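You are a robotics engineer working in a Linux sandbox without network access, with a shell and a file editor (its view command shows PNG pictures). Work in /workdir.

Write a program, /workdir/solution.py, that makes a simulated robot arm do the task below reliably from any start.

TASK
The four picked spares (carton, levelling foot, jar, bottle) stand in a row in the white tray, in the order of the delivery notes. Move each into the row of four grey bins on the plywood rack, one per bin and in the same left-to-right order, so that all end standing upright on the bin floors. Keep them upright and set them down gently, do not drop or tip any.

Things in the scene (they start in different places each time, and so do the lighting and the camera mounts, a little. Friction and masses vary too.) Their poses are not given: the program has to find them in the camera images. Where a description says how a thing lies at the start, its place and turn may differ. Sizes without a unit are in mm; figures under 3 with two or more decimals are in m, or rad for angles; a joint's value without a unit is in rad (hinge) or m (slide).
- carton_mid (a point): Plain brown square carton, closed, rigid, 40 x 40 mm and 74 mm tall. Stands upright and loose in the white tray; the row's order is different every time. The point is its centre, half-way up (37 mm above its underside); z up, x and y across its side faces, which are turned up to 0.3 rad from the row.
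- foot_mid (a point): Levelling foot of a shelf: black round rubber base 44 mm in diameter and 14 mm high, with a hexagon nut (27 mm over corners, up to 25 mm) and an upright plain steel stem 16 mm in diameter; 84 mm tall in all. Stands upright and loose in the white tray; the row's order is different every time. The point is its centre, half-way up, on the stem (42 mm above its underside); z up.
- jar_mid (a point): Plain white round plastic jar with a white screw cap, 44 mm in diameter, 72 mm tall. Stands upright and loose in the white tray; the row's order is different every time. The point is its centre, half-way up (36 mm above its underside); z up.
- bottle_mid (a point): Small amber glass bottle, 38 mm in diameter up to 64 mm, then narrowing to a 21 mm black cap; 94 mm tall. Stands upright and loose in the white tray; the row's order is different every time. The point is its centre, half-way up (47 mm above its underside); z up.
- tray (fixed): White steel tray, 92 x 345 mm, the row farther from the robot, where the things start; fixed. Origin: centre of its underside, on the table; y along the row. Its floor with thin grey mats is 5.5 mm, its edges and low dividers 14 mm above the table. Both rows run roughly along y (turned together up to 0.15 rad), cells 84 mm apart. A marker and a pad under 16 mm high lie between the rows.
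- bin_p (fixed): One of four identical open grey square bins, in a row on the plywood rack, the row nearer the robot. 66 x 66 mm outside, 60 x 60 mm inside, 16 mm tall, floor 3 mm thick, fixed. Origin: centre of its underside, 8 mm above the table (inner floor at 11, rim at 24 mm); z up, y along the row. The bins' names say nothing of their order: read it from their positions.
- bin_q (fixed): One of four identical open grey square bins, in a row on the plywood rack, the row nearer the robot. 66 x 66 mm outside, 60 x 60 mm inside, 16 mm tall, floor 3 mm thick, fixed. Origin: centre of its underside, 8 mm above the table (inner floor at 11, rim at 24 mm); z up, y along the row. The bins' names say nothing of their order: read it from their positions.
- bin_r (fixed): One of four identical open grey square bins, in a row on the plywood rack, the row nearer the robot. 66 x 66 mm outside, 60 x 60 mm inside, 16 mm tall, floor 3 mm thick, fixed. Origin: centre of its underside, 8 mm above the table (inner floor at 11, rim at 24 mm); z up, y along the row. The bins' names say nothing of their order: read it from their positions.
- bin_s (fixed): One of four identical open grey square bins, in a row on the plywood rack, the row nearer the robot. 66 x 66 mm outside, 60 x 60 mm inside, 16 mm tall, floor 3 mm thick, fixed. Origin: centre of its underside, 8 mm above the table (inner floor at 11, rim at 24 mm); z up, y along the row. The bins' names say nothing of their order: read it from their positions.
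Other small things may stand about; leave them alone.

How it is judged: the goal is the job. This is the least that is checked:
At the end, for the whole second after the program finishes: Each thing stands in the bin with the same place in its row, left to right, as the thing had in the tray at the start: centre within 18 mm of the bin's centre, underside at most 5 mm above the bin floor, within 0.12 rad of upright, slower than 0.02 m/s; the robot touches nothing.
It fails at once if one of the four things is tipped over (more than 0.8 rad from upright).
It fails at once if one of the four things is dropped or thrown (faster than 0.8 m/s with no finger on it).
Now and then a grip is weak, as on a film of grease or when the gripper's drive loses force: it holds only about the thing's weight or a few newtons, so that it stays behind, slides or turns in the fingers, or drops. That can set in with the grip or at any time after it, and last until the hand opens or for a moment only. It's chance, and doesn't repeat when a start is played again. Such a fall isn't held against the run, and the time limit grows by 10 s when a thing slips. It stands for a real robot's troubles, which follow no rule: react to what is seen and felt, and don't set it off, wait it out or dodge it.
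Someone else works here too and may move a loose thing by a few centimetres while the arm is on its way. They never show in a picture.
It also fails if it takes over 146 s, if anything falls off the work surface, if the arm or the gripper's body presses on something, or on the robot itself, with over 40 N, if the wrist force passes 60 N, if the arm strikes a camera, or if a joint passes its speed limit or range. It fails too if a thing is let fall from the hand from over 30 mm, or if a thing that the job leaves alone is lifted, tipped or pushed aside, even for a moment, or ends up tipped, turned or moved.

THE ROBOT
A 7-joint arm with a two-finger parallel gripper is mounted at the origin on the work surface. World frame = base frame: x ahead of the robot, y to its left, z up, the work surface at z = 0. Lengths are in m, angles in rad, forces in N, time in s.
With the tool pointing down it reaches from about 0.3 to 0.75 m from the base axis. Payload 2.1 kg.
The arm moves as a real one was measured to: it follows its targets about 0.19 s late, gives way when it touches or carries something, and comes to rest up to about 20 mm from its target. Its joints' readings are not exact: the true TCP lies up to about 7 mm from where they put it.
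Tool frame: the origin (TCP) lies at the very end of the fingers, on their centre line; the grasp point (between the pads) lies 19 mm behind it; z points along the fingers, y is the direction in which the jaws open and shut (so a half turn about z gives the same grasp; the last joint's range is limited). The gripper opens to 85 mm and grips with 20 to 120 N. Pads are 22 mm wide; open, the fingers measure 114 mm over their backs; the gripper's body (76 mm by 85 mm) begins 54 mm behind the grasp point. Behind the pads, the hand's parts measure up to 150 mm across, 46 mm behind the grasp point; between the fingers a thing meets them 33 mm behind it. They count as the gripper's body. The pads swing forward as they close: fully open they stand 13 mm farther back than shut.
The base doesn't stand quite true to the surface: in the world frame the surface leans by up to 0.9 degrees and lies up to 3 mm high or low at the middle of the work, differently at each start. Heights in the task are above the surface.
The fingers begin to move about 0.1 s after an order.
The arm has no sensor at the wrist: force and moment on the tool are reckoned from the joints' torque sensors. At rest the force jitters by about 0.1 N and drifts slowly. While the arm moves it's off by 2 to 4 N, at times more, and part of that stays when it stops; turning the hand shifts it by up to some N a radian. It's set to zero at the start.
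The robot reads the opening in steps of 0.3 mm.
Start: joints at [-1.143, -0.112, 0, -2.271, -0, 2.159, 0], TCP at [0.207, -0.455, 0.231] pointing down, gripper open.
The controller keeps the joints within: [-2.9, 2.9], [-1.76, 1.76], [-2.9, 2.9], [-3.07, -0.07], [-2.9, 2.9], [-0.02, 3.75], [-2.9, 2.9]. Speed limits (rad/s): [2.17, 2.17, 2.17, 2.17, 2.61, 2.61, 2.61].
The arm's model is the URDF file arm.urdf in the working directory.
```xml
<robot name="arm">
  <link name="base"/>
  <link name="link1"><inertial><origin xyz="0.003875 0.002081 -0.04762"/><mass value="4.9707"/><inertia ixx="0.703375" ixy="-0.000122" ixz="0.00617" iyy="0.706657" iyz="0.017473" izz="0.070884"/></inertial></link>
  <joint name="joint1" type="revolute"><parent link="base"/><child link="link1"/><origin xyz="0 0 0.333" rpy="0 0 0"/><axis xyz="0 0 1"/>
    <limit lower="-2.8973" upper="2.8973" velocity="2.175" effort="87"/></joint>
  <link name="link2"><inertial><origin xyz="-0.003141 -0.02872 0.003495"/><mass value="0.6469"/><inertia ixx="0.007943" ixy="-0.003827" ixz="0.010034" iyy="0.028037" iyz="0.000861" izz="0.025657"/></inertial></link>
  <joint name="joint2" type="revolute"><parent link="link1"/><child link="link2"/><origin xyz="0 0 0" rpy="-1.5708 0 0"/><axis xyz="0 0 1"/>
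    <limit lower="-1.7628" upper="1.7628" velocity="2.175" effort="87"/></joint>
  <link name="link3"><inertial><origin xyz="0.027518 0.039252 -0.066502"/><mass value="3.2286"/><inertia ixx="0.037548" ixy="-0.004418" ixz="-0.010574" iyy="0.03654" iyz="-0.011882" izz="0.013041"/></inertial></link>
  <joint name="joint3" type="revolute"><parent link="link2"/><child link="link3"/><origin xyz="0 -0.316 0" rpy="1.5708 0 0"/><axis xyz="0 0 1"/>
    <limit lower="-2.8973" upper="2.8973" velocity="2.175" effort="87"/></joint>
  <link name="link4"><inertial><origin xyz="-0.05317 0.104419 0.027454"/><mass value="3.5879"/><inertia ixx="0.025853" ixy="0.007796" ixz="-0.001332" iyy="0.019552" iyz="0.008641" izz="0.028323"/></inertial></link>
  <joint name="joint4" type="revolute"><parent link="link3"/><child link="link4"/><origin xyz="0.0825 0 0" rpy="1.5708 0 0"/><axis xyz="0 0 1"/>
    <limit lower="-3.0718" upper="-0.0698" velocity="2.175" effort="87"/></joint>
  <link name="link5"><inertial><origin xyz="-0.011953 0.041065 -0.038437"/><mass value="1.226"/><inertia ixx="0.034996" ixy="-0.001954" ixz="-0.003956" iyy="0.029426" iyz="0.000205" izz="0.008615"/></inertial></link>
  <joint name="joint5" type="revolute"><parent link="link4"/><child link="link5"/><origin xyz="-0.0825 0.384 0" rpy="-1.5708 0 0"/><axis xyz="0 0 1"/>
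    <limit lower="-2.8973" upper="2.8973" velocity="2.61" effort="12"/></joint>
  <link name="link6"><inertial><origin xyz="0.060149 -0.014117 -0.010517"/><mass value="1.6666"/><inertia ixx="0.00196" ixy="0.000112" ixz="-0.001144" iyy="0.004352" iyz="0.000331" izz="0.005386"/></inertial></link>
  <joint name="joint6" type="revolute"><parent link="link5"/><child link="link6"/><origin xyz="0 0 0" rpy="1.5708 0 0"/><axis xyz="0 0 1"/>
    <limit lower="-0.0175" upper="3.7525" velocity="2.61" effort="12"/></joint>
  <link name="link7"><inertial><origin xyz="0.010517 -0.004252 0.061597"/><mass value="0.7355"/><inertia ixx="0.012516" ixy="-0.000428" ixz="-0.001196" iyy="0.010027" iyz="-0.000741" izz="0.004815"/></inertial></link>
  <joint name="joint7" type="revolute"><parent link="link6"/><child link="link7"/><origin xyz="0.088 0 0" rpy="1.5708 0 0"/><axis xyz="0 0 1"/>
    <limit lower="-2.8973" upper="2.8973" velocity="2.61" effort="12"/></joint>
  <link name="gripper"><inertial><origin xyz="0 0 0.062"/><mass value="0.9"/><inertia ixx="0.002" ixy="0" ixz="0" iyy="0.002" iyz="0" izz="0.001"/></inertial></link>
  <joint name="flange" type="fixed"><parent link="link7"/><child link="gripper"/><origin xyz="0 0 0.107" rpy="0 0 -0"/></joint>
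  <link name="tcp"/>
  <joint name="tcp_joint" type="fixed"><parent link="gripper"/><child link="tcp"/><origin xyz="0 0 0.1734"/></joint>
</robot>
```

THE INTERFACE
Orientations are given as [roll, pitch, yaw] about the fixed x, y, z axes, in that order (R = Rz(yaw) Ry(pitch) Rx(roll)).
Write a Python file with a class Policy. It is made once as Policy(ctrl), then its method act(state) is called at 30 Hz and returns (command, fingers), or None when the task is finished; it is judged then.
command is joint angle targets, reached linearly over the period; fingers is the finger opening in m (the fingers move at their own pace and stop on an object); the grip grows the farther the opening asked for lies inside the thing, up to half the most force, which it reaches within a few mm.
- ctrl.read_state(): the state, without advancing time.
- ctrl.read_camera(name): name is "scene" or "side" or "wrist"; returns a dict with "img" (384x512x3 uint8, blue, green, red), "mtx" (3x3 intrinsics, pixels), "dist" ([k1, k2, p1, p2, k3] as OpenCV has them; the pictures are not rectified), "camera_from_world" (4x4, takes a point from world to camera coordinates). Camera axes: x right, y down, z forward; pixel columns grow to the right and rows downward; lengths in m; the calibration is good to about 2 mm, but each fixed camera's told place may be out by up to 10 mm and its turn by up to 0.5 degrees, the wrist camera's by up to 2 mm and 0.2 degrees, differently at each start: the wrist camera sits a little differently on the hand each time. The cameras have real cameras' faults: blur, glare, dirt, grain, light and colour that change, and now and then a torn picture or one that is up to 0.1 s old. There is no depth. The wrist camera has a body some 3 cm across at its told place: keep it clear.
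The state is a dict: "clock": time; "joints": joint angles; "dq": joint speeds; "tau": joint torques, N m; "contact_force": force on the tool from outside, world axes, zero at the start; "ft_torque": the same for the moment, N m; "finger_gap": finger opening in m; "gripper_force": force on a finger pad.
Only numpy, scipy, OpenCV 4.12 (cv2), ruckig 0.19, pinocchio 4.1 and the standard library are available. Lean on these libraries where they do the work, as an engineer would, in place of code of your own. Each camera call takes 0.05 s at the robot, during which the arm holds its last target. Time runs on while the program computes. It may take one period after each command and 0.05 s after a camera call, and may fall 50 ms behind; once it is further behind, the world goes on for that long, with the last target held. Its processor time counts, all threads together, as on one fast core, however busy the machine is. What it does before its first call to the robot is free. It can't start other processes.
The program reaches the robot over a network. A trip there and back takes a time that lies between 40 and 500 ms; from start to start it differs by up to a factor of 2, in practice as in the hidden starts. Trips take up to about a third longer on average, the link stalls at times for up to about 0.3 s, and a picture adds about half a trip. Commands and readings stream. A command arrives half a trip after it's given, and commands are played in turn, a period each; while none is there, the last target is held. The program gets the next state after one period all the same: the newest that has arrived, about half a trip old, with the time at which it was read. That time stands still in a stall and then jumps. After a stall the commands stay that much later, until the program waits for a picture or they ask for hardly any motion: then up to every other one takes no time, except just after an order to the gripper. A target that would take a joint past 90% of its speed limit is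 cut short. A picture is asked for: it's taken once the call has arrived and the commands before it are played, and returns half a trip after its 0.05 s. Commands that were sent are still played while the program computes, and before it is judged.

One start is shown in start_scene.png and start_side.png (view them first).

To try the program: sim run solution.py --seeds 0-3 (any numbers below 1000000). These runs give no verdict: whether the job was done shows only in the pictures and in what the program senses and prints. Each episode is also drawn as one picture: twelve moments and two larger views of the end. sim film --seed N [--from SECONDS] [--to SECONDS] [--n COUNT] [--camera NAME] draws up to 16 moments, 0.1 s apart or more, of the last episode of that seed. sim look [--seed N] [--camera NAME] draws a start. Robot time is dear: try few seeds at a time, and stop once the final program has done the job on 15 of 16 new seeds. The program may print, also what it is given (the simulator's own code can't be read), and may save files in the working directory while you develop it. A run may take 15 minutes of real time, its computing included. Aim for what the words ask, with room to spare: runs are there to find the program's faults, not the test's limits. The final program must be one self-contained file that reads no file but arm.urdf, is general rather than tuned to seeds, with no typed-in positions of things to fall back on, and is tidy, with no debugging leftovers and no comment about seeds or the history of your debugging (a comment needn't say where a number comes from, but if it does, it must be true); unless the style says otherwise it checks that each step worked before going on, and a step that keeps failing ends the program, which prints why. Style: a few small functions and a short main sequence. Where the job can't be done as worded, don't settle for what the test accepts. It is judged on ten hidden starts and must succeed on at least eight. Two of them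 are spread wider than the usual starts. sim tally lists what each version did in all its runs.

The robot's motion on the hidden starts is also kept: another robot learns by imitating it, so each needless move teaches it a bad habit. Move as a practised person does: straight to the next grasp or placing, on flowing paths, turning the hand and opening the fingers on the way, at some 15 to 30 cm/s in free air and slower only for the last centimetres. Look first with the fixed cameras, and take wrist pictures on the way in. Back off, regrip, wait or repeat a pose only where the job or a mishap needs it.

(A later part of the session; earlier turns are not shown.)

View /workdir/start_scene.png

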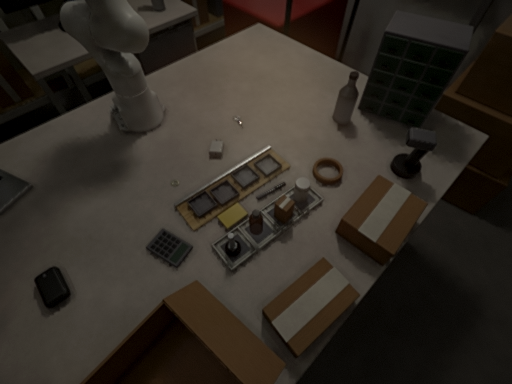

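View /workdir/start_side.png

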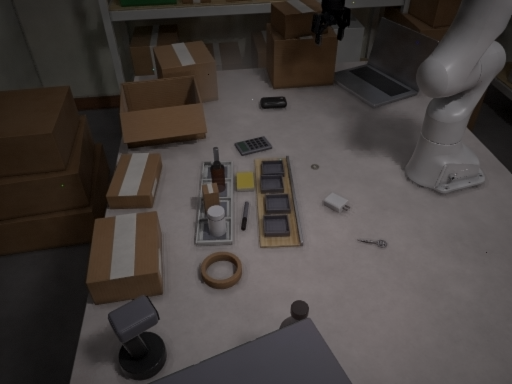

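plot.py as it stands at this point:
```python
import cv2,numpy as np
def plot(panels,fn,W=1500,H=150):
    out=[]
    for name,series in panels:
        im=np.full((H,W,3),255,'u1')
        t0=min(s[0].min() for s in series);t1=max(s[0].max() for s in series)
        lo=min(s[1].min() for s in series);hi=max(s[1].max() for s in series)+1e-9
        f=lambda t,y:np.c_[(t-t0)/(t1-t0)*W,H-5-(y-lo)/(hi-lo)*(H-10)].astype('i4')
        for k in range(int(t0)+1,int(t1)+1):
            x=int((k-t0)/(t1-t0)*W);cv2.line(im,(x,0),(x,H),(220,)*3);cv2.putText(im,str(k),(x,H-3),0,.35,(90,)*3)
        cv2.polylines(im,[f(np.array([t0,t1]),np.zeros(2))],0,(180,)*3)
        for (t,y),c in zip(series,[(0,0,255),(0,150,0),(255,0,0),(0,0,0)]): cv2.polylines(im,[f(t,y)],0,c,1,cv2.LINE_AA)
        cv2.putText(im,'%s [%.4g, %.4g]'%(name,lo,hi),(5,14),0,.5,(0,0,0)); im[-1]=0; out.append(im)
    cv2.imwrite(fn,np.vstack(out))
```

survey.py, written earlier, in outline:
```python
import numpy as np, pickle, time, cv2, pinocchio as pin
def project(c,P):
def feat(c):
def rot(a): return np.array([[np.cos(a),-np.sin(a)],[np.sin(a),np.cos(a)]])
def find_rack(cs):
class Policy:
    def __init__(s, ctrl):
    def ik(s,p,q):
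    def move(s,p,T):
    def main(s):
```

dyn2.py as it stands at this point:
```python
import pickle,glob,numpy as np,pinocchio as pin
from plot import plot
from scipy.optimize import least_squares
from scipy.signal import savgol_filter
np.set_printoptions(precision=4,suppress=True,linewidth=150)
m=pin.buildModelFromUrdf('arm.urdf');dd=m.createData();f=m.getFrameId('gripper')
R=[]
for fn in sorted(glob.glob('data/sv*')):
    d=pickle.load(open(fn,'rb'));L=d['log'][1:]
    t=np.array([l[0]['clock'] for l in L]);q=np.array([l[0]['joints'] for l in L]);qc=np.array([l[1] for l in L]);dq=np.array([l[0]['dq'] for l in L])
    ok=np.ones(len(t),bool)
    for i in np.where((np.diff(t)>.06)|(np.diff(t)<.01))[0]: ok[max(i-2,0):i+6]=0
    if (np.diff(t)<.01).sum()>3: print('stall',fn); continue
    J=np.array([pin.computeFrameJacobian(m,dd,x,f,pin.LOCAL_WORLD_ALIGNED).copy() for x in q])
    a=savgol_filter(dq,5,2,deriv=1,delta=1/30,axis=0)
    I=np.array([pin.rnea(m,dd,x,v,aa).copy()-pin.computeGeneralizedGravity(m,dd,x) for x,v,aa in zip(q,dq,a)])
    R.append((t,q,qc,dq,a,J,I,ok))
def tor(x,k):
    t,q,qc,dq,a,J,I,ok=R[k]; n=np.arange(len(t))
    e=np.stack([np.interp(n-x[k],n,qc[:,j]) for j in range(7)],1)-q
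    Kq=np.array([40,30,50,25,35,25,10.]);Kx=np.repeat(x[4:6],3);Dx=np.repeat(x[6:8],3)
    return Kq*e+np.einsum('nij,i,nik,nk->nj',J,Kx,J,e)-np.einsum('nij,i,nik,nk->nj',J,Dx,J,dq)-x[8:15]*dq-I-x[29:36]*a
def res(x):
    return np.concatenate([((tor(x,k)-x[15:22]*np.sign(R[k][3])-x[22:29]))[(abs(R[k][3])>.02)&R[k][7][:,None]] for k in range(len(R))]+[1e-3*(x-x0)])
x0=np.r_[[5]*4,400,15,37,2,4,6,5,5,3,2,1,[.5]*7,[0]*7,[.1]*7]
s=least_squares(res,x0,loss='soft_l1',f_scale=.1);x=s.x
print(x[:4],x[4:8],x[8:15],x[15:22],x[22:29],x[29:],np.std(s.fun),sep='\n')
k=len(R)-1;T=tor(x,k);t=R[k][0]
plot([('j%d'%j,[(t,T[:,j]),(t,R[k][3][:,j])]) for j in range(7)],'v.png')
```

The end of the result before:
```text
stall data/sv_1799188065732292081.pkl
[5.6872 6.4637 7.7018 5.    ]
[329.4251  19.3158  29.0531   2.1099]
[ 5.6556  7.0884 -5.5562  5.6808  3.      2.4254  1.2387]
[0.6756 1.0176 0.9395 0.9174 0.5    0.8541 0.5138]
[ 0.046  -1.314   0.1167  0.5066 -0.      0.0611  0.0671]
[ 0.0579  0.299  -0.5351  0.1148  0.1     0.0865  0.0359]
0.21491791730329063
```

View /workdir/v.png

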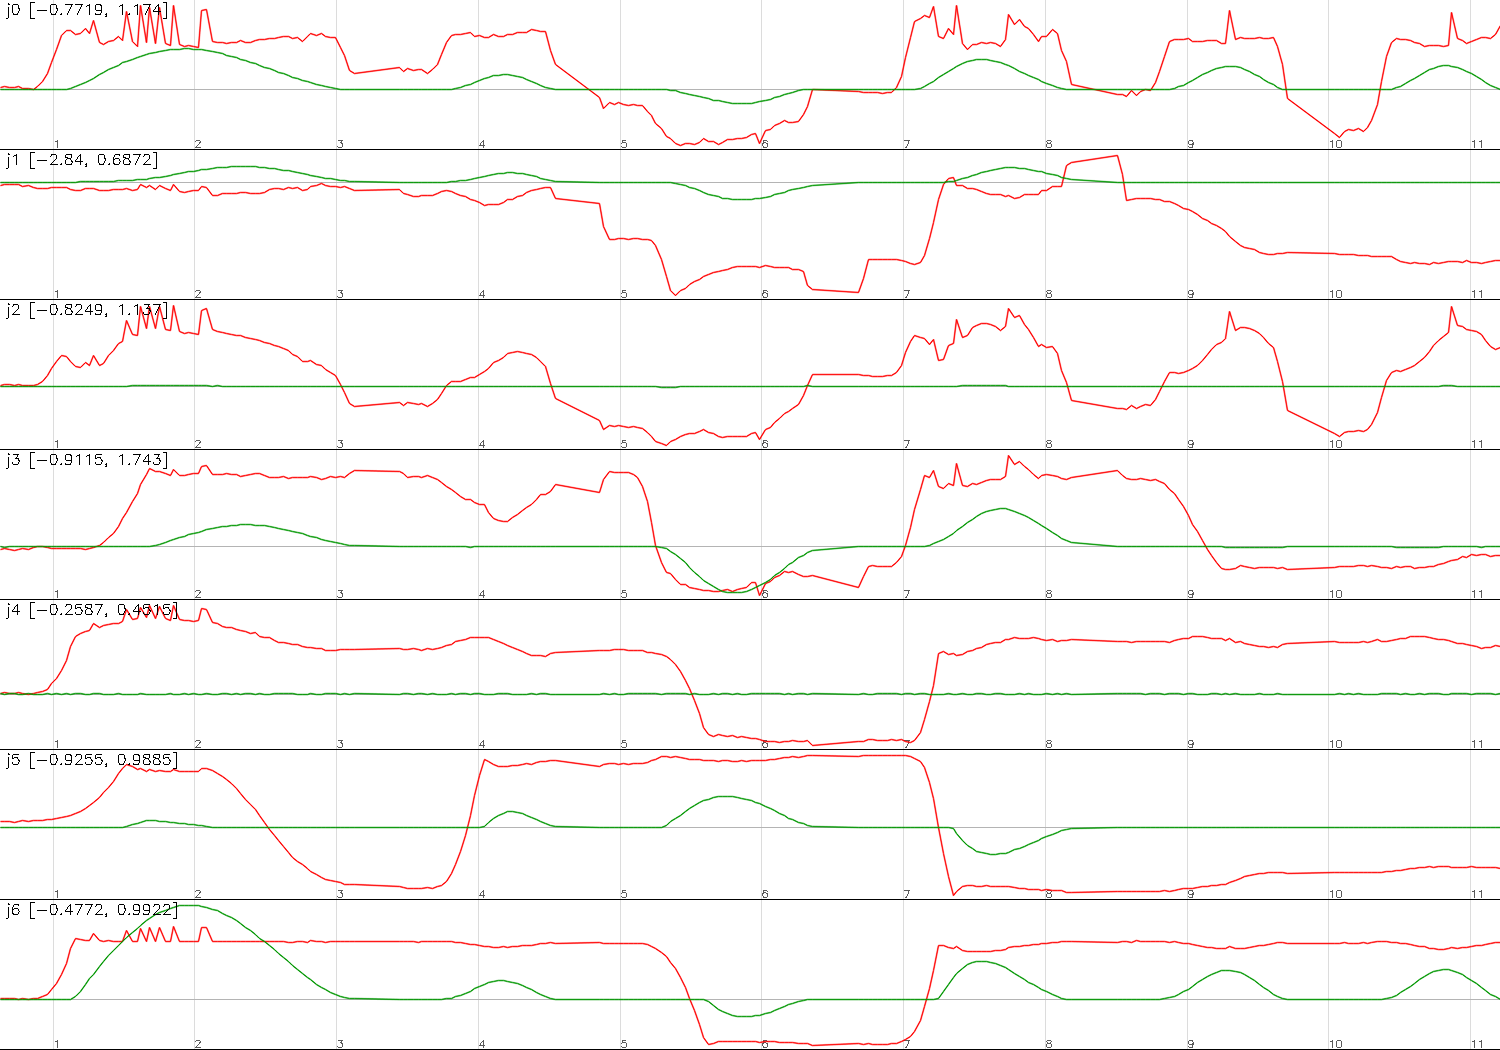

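```bash
cd /workdir; cat > dyn2.py <<'E'
import pickle,glob,numpy as np,pinocchio as pin,sys
from plot import plot
from scipy.optimize import least_squares
from scipy.signal import savgol_filter
np.set_printoptions(precision=3,suppress=True,linewidth=150)
m=pin.buildModelFromUrdf('arm.urdf');dd=m.createData()
for fr in('tcp','gripper'):
  f=m.getFrameId(fr);R=[]
  for fn in sorted(glob.glob('data/sv*')):
    d=pickle.load(open(fn,'rb'));L=d['log'][1:]
    t=np.array([l[0]['clock'] for l in L]);q=np.array([l[0]['joints'] for l in L]);qc=np.array([l[1] for l in L]);dq=np.array([l[0]['dq'] for l in L])
    ok=np.ones(len(t),bool);n=np.arange(len(t))*1.
    if (np.diff(t)<.01).sum()>3: continue
    br=np.where((np.diff(t)>.06)|(np.diff(t)<.01))[0]
    for i in br: ok[max(i-2,0):i+9]=0
    for s in np.split(np.arange(len(t)),br+1):
        j=t[s]*30-s; n[s]+=j-np.median(j)
    J=np.array([pin.computeFrameJacobian(m,dd,x,f,pin.LOCAL_WORLD_ALIGNED).copy() for x in q])
    a=savgol_filter(dq,5,2,deriv=1,delta=1/30,axis=0)
    I=np.array([pin.rnea(m,dd,x,v,aa).copy()-pin.computeGeneralizedGravity(m,dd,x) for x,v,aa in zip(q,dq,a)])
    G=np.array([pin.computeGeneralizedGravity(m,dd,x).copy() for x in q])
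    R.append((t,q,qc,dq,a,J,I,ok,n,G))
  def tor(x,k):
    t,q,qc,dq,a,J,I,ok,n,G=R[k]
    e=np.stack([np.interp(n-x[k],np.arange(len(t)),qc[:,j]) for j in range(7)],1)-q
    Kq=np.array([40,30,50,25,35,25,10.]);Kx=np.repeat(x[4:6],3);Dx=np.repeat(x[6:8],3)
    return Kq*e+np.einsum('nij,i,nik,nk->nj',J,Kx,J,e)-np.einsum('nij,i,nik,nk->nj',J,Dx,J,dq)-x[8:15]*dq-I-x[29:36]*a-x[3]*J[:,2]
  def res(x):
    return np.concatenate([((tor(x,k)-(x[15:22]+x[36]*abs(R[k][9]))*np.sign(R[k][3])-x[22:29]))[(abs(R[k][3])>.015)&R[k][7][:,None]] for k in range(len(R))]+[.1*(x-x0)/(abs(x0)+.5)])
  x0=np.r_[[5]*3,0,400,15,37,2,4,6,5,5,3,2,1,[.5]*7,[0]*7,[.1]*7,0]
  s=least_squares(res,x0,loss='soft_l1',f_scale=.1);x=s.x
  print(fr,x[:4],x[4:8],x[8:15],x[15:22],x[22:29],x[29:],np.std(s.fun),sep='\n')
k=len(R)-1;T=tor(x,k);t=R[k][0]
plot([('j%d'%j,[(t,T[:,j]),(t,R[k][3][:,j])]) for j in range(7)],'v.png')
E
python3 dyn2.py
python3 -c "
import pickle,glob,cv2,numpy as np
D=[pickle.load(open(f,'rb')) for f in sorted(glob.glob('data/sv*'))]
cv2.imwrite('v0.png',np.vstack([np.hstack([cv2.resize(d['w'][j]['img'][150:270,225:345],None,fx=3,fy=3,interpolation=cv2.INTER_CUBIC) for j in (1,3,4,5)]+[cv2.resize(d['w'][3]['img'][140:260,50:170],None,fx=3,fy=3,interpolation=cv2.INTER_CUBIC)]) for d in D]))
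"
```

View /workdir/v0.png

```text
tcp
[5.5   6.247 7.524 3.554]
[238.941   4.138  23.416   0.358]
[5.275 5.1   2.563 6.158 3.    0.615 1.263]
[0.666 0.292 0.325 0.592 0.5   0.806 0.26 ]
[ 0.088  1.082 -0.061 -1.142  0.    -0.203  0.039]
[-0.224 -0.161 -1.336  0.303  0.1   -0.039  0.072  0.015]
0.17699154725236585
gripper
[5.878 6.625 7.899 3.575]
[376.673  16.024  34.332   1.767]
[4.921 6.812 4.944 5.423 3.    2.255 1.102]
[0.726 0.764 0.556 0.737 0.5   0.769 0.466]
[ 0.056  0.597 -0.003 -0.979 -0.    -0.239  0.06 ]
[0.13  0.228 0.161 0.093 0.1   0.068 0.033 0.011]
0.1540335141749301
```

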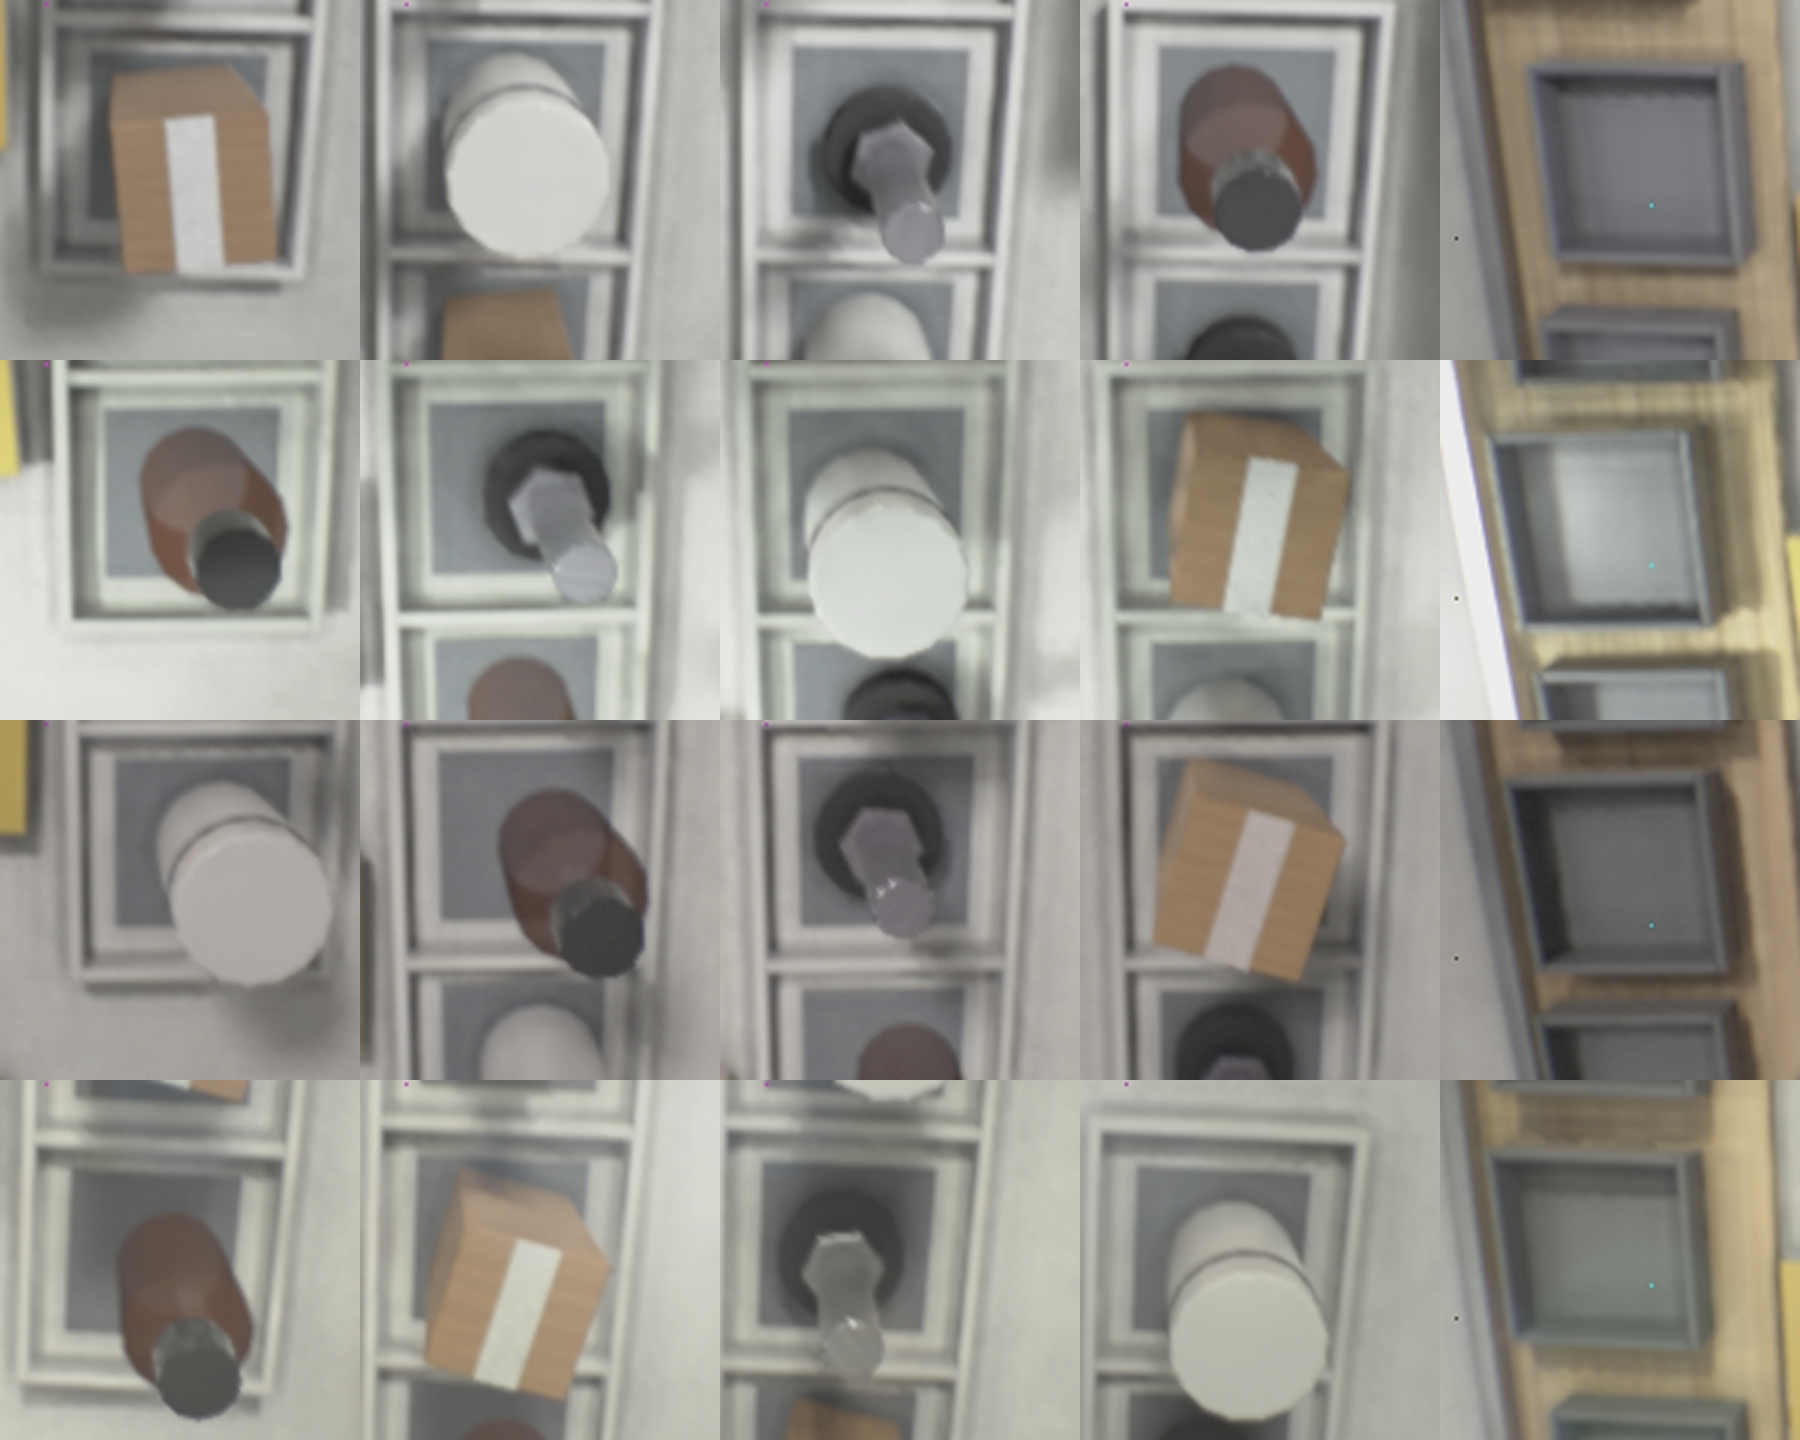

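```bash
cd /workdir; python3 -c "
import pickle,glob,cv2,numpy as np
from survey import *
D=[pickle.load(open(f,'rb')) for f in sorted(glob.glob('data/sv*'))]
out=[]
for d in D[:2]:
  sc,c,a=find_rack([d['scene'],d['side']])
  row=[]
  for z in(.0055,.014):
    G=np.stack(np.meshgrid(np.arange(-.07,.23,.0004),np.arange(-.02,.22,.0004)),-1)@rot(a).T+c
    w=d['w'][4]
    row.append(cv2.remap(w['img'],project(w,np.dstack([G,np.full(G.shape[:2],z)])).astype('f4'),None,cv2.INTER_CUBIC))
  out.append(np.hstack(row))
cv2.imwrite('v0.png',np.vstack(out))
"
```

View /workdir/v0.png

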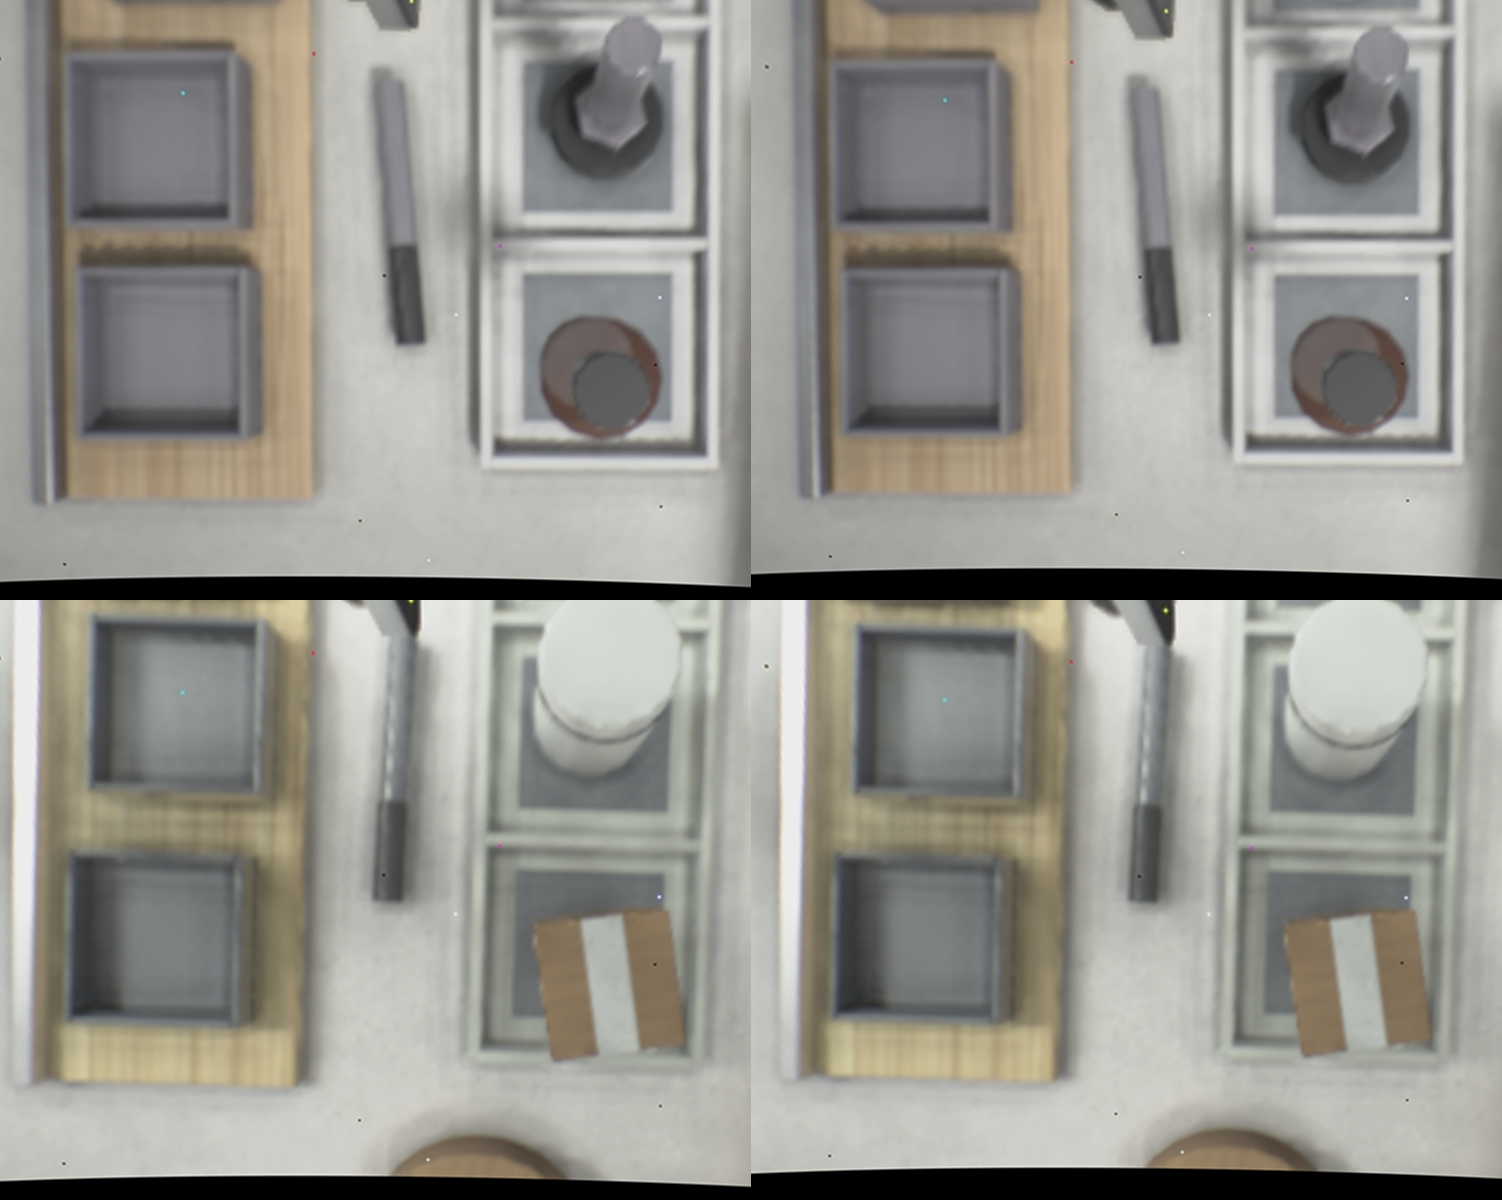

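```bash
cd /workdir; cat > vis.py <<'E'
from collections import deque, namedtuple

import cv2
import numpy as np
import pinocchio as pin
import ruckig
from scipy.spatial.transform import Rotation

cv2.setNumThreads(1)

# ---------------------------------------------------------------- shapes

PITCH, TRAY_FLOOR, RACK_TOP, BIN_FLOOR = 0.084, 0.0055, 0.008, 0.011
UP = np.array([0.0, 0.0, 1.0])

# Colours as (log brightness, log red/blue), both relative to the table's.
WHITE, GREY, STEEL, BLACK = (0.2, 0), (-0.35, -0.12), (-0.15, -0.1), (-0.95, -0.03)
BROWN, AMBER, WOOD = (-0.3, 0.5), (-0.7, 0.25), (-0.15, 0.42)

# edges: rows of point, tangent, the normals of the two faces that meet there, and
# 1 for a sharp edge or 0 for one that shows only in outline. spots: point, colour.
Shape = namedtuple("Shape", "edges spots")
# width: where it is gripped. grip: height of the TCP above its underside.
Thing = namedtuple("Thing", "name shape height width grip")


def rectangle(wx, wy, z, y=0.0, facing=1, n=6):
    """Edge points of a level rectangle that bounds a face looking up or down."""
    rows = []
    for out in np.array([[1, 0, 0], [0, 1, 0], [-1, 0, 0], [0, -1, 0]]):
        along = np.cross(UP, out)
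        for s in np.linspace(-0.85, 0.85, n):
            point = (out + s * along) * [wx / 2, wy / 2, 0] + [0, y, z]
            rows.append(np.r_[point, along, out, facing * UP, 1])
    return rows


def box(width, z0, z1, n_upright):
    rows = rectangle(width, width, z1) + rectangle(width, width, z0, facing=-1)
    for x, y in ((1, 1), (1, -1), (-1, 1), (-1, -1)):
        for z in np.linspace(z0, z1, n_upright + 2)[1:-1]:
            rows.append(np.r_[x * width / 2, y * width / 2, z, UP, x, 0, 0, 0, y, 0, 1])
    return rows


def cylinder(diameter, z0, z1, top=True):
    rows = []
    step = np.pi / 10
    for angle in np.arange(20) * step:
        a, out, b = (np.array([np.cos(t), np.sin(t), 0]) for t in angle + step * np.array([-0.5, 0, 0.5]))
        point, along = out * diameter / 2, np.cross(UP, out)
        rows.append(np.r_[point + z0 * UP, along, out, -UP, 1])
        rows.append(np.r_[point + z1 * UP, along, out, UP if top else UP + out, top])
        rows += [np.r_[point + z * UP, UP, a, b, 0] for z in np.arange(z0 + 0.016, z1, 0.016)]
    return rows


def spots(colour, radius, z, y=0.0, n=4):
    """Points of one colour, evenly spaced round a level circle."""
    angles = (np.arange(n) + 0.5) * 2 * np.pi / n
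    return [[radius * np.cos(a), y + radius * np.sin(a), z, *colour] for a in angles]


def shape(edges, coloured):
    return Shape(np.vstack(edges).astype("f4"), np.vstack(coloured).astype("f4"))


CELLS = (np.arange(4) - 1.5) * PITCH
TRAY = shape([rectangle(0.092, 0.345, 0.014, n=10)]
             + [rectangle(0.084, 0.080, 0.014, y, n=4) for y in CELLS]
             + [rectangle(0.059, 0.059, TRAY_FLOOR, y) for y in CELLS],
             [spots(GREY, 0.035, TRAY_FLOOR, y) + spots(WHITE, 0.048, TRAY_FLOOR, y) for y in CELLS])
BIN = shape([box(0.066, RACK_TOP, 0.024, 1), rectangle(0.060, 0.060, 0.024)],
            [spots(GREY, 0.036, 0.024), spots(GREY, 0.028, 0.024, n=8)])
THINGS = [
    Thing("carton", shape([box(0.040, 0, 0.074, 3)],
                          [spots(BROWN, 0.019, 0.074), spots(BROWN, 0.019, 0.012)]), 0.074, 0.040, 0.034),
    Thing("foot", shape([cylinder(0.044, 0, 0.014), cylinder(0.016, 0.025, 0.084)],
                        [spots(BLACK, 0.018, 0.014, n=8), spots(STEEL, 0.003, 0.084, n=2)]), 0.084, 0.016, 0.043),
    Thing("jar", shape([cylinder(0.043, 0, 0.057, top=False), cylinder(0.044, 0.057, 0.072)],
                       [spots(WHITE, 0.017, 0.072, n=8)]), 0.072, 0.044, 0.032),
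    Thing("bottle", shape([cylinder(0.038, 0, 0.064, top=False), cylinder(0.021, 0.080, 0.094)],
                          [spots(AMBER, 0.015, 0.055, n=6), spots(AMBER, 0.012, 0.010),
                           spots(BLACK, 0.005, 0.094)]), 0.094, 0.038, 0.049),
]


# ---------------------------------------------------------------- vision
# A pose is [x, y, z, roll, pitch, yaw].

def rotation(pose):
    return Rotation.from_euler("xyz", pose[..., 3:]).as_matrix()


def shifted(pose, x=0.0, y=0.0, z=0.0):
    """The pose moved along its own level axes and straight up."""
    c, s = np.cos(pose[5]), np.sin(pose[5])
    return pose + [c * x - s * y, s * x + c * y, z, 0, 0, 0]


class View:
    """A picture, as maps of colour and of edge direction that can be read at world points."""

    def __init__(self, camera):
        self.camera = camera
        self.from_world = camera["camera_from_world"][:3].astype("f4")
        log = cv2.log(cv2.GaussianBlur(camera["img"].astype("f4") + 4, (0, 0), 0.7))
        colour = cv2.transform(log, np.array([[1 / 3, 1 / 3, 1 / 3], [-1, 0, 1]]))
        gx, gy = (cv2.Sobel(colour, -1, *d, scale=1 / 8) for d in ((1, 0), (0, 1)))
        xx, yy, xy = (g[..., 0] + g[..., 1] for g in (gx * gx, gy * gy, gx * gy))
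        strength = np.sqrt(xx + yy) + 1e-6
        self.edges = cv2.merge([xx - yy, 2 * xy]) / (strength * (strength + 0.05))[..., None]
        patch = colour[40:230:4, 60:450:4].reshape(-1, 2)
        plain = patch[patch[:, 1] <= np.percentile(patch[:, 1], 60)]
        self.colour = colour - np.percentile(plain, 60, axis=0).astype("f4")

    def pixels(self, p):
        """Pixel columns and rows of points given in camera axes, as (..., 3, n)."""
        mtx, (k1, k2) = self.camera["mtx"].astype("f4"), np.float32(self.camera["dist"][:2])
        x, y = p[..., 0, :] / p[..., 2, :], p[..., 1, :] / p[..., 2, :]
        r2 = np.minimum(x * x + y * y, 3)
        k = 1 + r2 * (k1 + k2 * r2)
        return x * k * mtx[0, 0] + mtx[0, 2], y * k * mtx[1, 1] + mtx[1, 2]

    def score(self, model, poses):
        """How well the model's edges and colours match the picture at each pose, up to 1."""
        turn = self.from_world[:, :3] @ rotation(poses).astype("f4")
        origin = (poses[:, :3].astype("f4") @ self.from_world[:, :3].T + self.from_world[:, 3])[..., None]
        point, tangent, normal_a, normal_b, sharp = np.split(model.edges.T, [3, 6, 9, 12])
        eye = -(turn * origin).sum(1)
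        a, b = (eye @ n > (n * point).sum(0) for n in (normal_a, normal_b))
        shown = (a ^ b) | (a & (sharp > 0))
        u, v = self.pixels(turn @ point + origin)
        du, dv = np.subtract(self.pixels(turn @ (point + 0.001 * tangent) + origin), (u, v))
        edge = cv2.remap(self.edges, u, v, cv2.INTER_LINEAR)
        match = (edge[..., 0] * (dv * dv - du * du) - edge[..., 1] * 2 * du * dv) / (du * du + dv * dv + 1e-6)
        seen = cv2.remap(self.colour, *self.pixels(turn @ model.spots[:, :3].T + origin), cv2.INTER_LINEAR)
        likeness = np.exp(-(((seen - model.spots[:, 3:]) / np.float32([0.5, 0.25])) ** 2).sum(-1))
        return 0.75 * (match * shown).sum(1) / shown.sum(1) + 0.25 * likeness.mean(1)


def grid(centre, reach, step=0.003, turns=(0.0,)):
    """Poses on a level grid that reaches (x, y) to either side of a pose."""
    x, y, yaw = np.meshgrid(*(np.arange(-r, r + step / 2, step) for r in reach), turns)
    poses = np.tile(centre, (x.size, 1))
    poses[:, [0, 1, 5]] += np.c_[x.ravel(), y.ravel(), yaw.ravel()]
    return poses


def fit(view, model, candidates, spread):
    """Refine the best candidate poses along the axes that have a spread: (score, pose)."""
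    rng = np.random.default_rng(0)
    for shrink in 0.7 ** np.arange(8):
        scores = view.score(model, candidates)
        best = candidates[np.argsort(-scores)[:6]]
        candidates = np.r_[best, np.repeat(best, 10, axis=0) + rng.normal(size=(60, 6)) * spread * shrink]
    return float(scores.max()), best[0]


def find_rack(views):
    """Match a plan of the plywood rack and its dark bins to the table seen from above."""
    step = 0.005
    x, y = np.mgrid[-11:12, -42:43] * step
    plan = np.zeros(x.shape + (2,), "f4")
    plan[(abs(x) < 0.051) & (abs(y) < 0.186)] = WOOD
    plan[(abs(x) < 0.034) & (abs(y[..., None] - CELLS).min(-1) < 0.034)] = (-0.7, -0.1)
    x, y = np.mgrid[0.2:0.8:step, -0.55:0.55:step]
    found = []
    for yaw in np.arange(-0.28, 0.29, 0.04):
        table = pin.rpy.rpyToMatrix(0, 0, yaw) @ np.stack([x, y, np.full_like(x, 0.015)], 1)
        above = sum(cv2.remap(v.colour, *v.pixels(v.from_world[:, :3] @ table.astype("f4") + v.from_world[:, 3:]),
                              cv2.INTER_LINEAR) for v in views)
        _, score, _, (j, i) = cv2.minMaxLoc(cv2.matchTemplate(above, plan, cv2.TM_CCOEFF_NORMED))
        found.append((score, np.r_[table[i + 11, :2, j + 42], 0, 0, 0, yaw]))
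    return max(found, key=lambda f: f[0])
E
cat > dbg.py <<'E'
import cv2,numpy as np
from vis import rotation
def draw(im,view,model,pose,S=2,col=(0,255,0)):
    R=rotation(pose);E=model.edges;P=E[:,:3]@R.T+pose[:3];T=view.from_world
    eye=-T[:,:3].T@T[:,3];a=((eye-P)*(E[:,6:9]@R.T)).sum(1)>0;b=((eye-P)*(E[:,9:12]@R.T)).sum(1)>0
    u,v=view.pixels(T[:,:3]@P.T+T[:,3:])
    for x,y,s in zip(u,v,(a^b)|(a&(E[:,12]>0))):
        if s: cv2.circle(im,(int(((x+.5)*S-.5)*16),int(((y+.5)*S-.5)*16)),16,col,-1,cv2.LINE_AA,4)
E
cat > tv.py <<'E'
from vis import *
from dbg import draw
import pickle,glob,time
np.set_printoptions(precision=1,suppress=True,linewidth=170)
D=[pickle.load(open(f,'rb')) for f in sorted(glob.glob('data/sv*'))]
out=[]
for d in D:
    t=time.process_time();V=[View(d[n]) for n in('scene','side')];s,rack=find_rack(V);print('rack',s,rack*1e3,time.process_time()-t)
    T=[fit(v,TRAY,grid(shifted(rack,.165),(.04,.04),.004),[.002,.002,0,0,0,.02]) for v in V]
    for s,p in T: print(' tray',round(s,2),p*1e3)
    tray=(T[0][1]+T[1][1])/2;print(time.process_time()-t)
    row=[]
    for j,k in((0,0),(1,0),(3,1),(4,2),(4,3),(5,3)):
        t=time.process_time();v=View(d['w'][j]);im=cv2.resize(d['w'][j]['img'],None,fx=2,fy=2,interpolation=cv2.INTER_CUBIC)
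        s,tr=fit(v,TRAY,grid(tray,(.018,.018)),[.002,.002,.003,0,0,.015]);draw(im,v,TRAY,tr,col=(255,0,0))
        r=rack.copy();r[2]=tr[2];r[5]=tr[5]
        sb,b=fit(v,BIN,grid(shifted(r,0,CELLS[k]),(.03,.03)),[.002,.002,0,0,0,.02]);draw(im,v,BIN,b)
        F=[fit(v,th.shape,grid(shifted(tr,0,CELLS[k],TRAY_FLOOR),(.036,.036),turns=(-.25,0,.25) if th.name=='carton' else (0,)),[.002,.002,0,0,0,.1*(th.name=='carton')]) for th in THINGS]
        i=np.argmax([f[0] for f in F]);draw(im,v,THINGS[i].shape,F[i][1],col=(0,0,255))
        print(k,'%.2f'%s,tr[[0,1,2,5]]*1e3,'bin %.2f'%sb,b[[0,1,5]]*1e3,THINGS[i].name,np.array([f[0] for f in F])*100,F[i][1][[0,1,5]]*1e3,'%.3f'%(time.process_time()-t))
        if j in(3,5): row.append(im[100:560,40:760])
    out.append(np.hstack(row))
cv2.imwrite('v0.png',np.vstack(out))
E
python3 tv.py
```

View /workdir/v0.png

```text
rack 0.6115267872810364 [538.4  51.6   0.    0.    0.   40. ] 0.099889487
 tray 0.48 [702.2  57.7   0.    0.    0.   22.7]
 tray 0.5 [702.4  55.9   0.    0.    0.   26. ]
0.11882308399999997
0 0.39 [699.3  46.7  -1.1  28.9] bin 0.63 [536.8 -89.5  27.1] carton [53.4 23.6 34.  25.8] [702.  -72.8 177. ] 0.057
0 0.40 [700.5  48.7  -0.8  31.8] bin 0.60 [537.7 -87.7  26.1] carton [56.4 22.6 34.2 22.8] [702.7 -71.3 154.2] 0.058
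1 0.51 [701.7  49.6   1.4  30.5] bin 0.59 [546.3   1.7  25. ] jar [24.6 19.4 57.1 17.5] [701.9  12.6  30.5] 0.052
2 0.49 [704.   50.3   0.9  34.8] bin 0.62 [533.9  89.   23.8] foot [34.8 52.3 37.1 30. ] [703.7  90.1  34.8] 0.051
3 0.49 [704.   50.3   0.9  34.8] bin 0.61 [535.1 171.3  27.9] bottle [30.3 41.  40.5 54.3] [694.2 183.3  34.8] 0.053
3 0.37 [705.6  51.5   3.7  36.5] bin 0.61 [536.9 173.2  18.2] bottle [31.3 32.5 40.2 53.8] [695.1 185.1  36.5] 0.053
rack 0.5920377969741821 [ 508.6   -0.9    0.     0.     0.  -120. ] 0.06810483300000003
 tray 0.31 [ 666.1  -25.7    0.     0.     0.  -127.7]
 tray 0.34 [ 675.9  -21.1    0.     0.     0.  -125.7]
0.088425435
0 0.40 [ 669.9  -39.2   -2.1 -115.3] bin 0.62 [ 488.3 -136.8 -131. ] bottle [32.6 34.6 34.8 64.1] [ 657.8 -156.7 -115.3] 0.054
0 0.44 [ 671.1  -38.2   -0.  -112.8] bin 0.63 [ 490.1 -135.5 -126. ] bottle [28.  28.  41.6 58.5] [ 658.7 -155.4 -112.8] 0.055
1 0.52 [ 673.4  -37.5   -0.  -115.4] bin 0.60 [ 500.9  -54.6 -127.9] foot [26.8 52.8 39.3 29.4] [ 677.7  -79.2 -115.4] 0.053
2 0.37 [ 675.7  -36.7   -2.2 -115.8] bin 0.58 [ 521.8   21.5 -117. ] jar [25.  21.7 53.9 19. ] [ 676.7    0.8 -115.8] 0.054
3 0.37 [ 675.7  -36.7   -2.2 -115.8] bin 0.56 [ 526.4  109.4 -124.9] carton [56.7 24.3 32.2 21.7] [ 691.2   96.6 -317.5] 0.053
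3 0.28 [ 676.8  -35.9    0.2 -119.8] bin 0.57 [ 528.4  109.4 -127.6] carton [50.7 22.7 28.5 23.6] [ 692.5   95.9 -271.5] 0.055
rack 0.6078466773033142 [ 481.    62.9    0.     0.     0.  -120. ] 0.05995451099999993
 tray 0.41 [647.7  52.8   0.    0.    0.  -49.3]
 tray 0.37 [649.3  62.1   0.    0.    0.  -58.7]
0.07798152400000014
0 0.41 [647.3  47.1  -3.9 -66.6] bin 0.57 [466.9 -60.9 -61. ] jar [27.4 21.9 62.9 20.5] [647.1 -78.1 -66.6] 0.052
0 0.43 [647.9  48.9  -4.1 -58.8] bin 0.55 [469.1 -59.8 -49. ] jar [26.4 18.9 54.4 16. ] [645.9 -75.4 -58.8] 0.053
1 0.51 [649.5  49.3  -2.4 -58.8] bin 0.55 [478.2  21.8 -58.7] bottle [29.4 30.4 32.  55.9] [655.8   6.8 -58.8] 0.053
2 0.44 [651.5  50.1  -1.5 -55. ] bin 0.55 [494.6 101.  -41.4] foot [31.6 50.4 32.5 31.4] [650.3  97.8 -55. ] 0.050
3 0.44 [651.5  50.1  -1.5 -55. ] bin 0.56 [498.  178.5 -60.7] carton [69.4 28.1 36.1 24.1] [ 653.6  182.4 -349.6] 0.053
3 0.31 [653.   50.9   0.4 -57.9] bin 0.57 [501.3 174.7 -46.6] carton [55.8 19.6 32.4 22.8] [ 654.5  182.2 -330.8] 0.052
rack 0.6336314678192139 [ 416.4 -123.7    0.     0.     0.   -80. ] 0.061149716999999715
 tray 0.45 [ 580.8 -143.7    0.     0.     0.  -107.9]
 tray 0.36 [ 592.9 -127.5    0.     0.     0.  -129.6]
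0.07965229699999998
0 0.35 [ 572.9 -159.     0.7 -116.6] bin 0.57 [ 401.6 -266.5 -121.6] bottle [23.9 23.5 30.9 33.5] [ 564.  -284.8 -116.6] 0.053
0 0.36 [ 575.9 -154.1   -4.5 -119.7] bin 0.57 [ 400.8 -266.1 -113.7] bottle [23.4 26.9 31.2 58.5] [ 566.7 -284.8 -119.7] 0.054
1 0.47 [ 576.8 -157.3   -2.9 -114.6] bin 0.54 [ 403.8 -174.7 -107.6] carton [47.9 17.1 30.  20.9] [ 571.5 -195.6 -337. ] 0.053
2 0.39 [ 578.5 -157.2   -3.2 -115.4] bin 0.55 [ 419.3  -91.3 -115.5] foot [27.7 47.5 26.6 31. ] [ 580.7 -114.3 -115.4] 0.054
3 0.39 [ 578.5 -157.2   -3.2 -115.4] bin 0.53 [ 422.1  -18.6 -120.6] jar [27.4 22.7 63.6 15.7] [ 597.6  -34.9 -115.4] 0.051
3 0.28 [ 580.6 -156.9   -1.3 -113.1] bin 0.50 [ 423.7  -19.3 -114.7] jar [23.3 19.1 53.4 19.5] [ 598.4  -34.6 -113.1] 0.054
```

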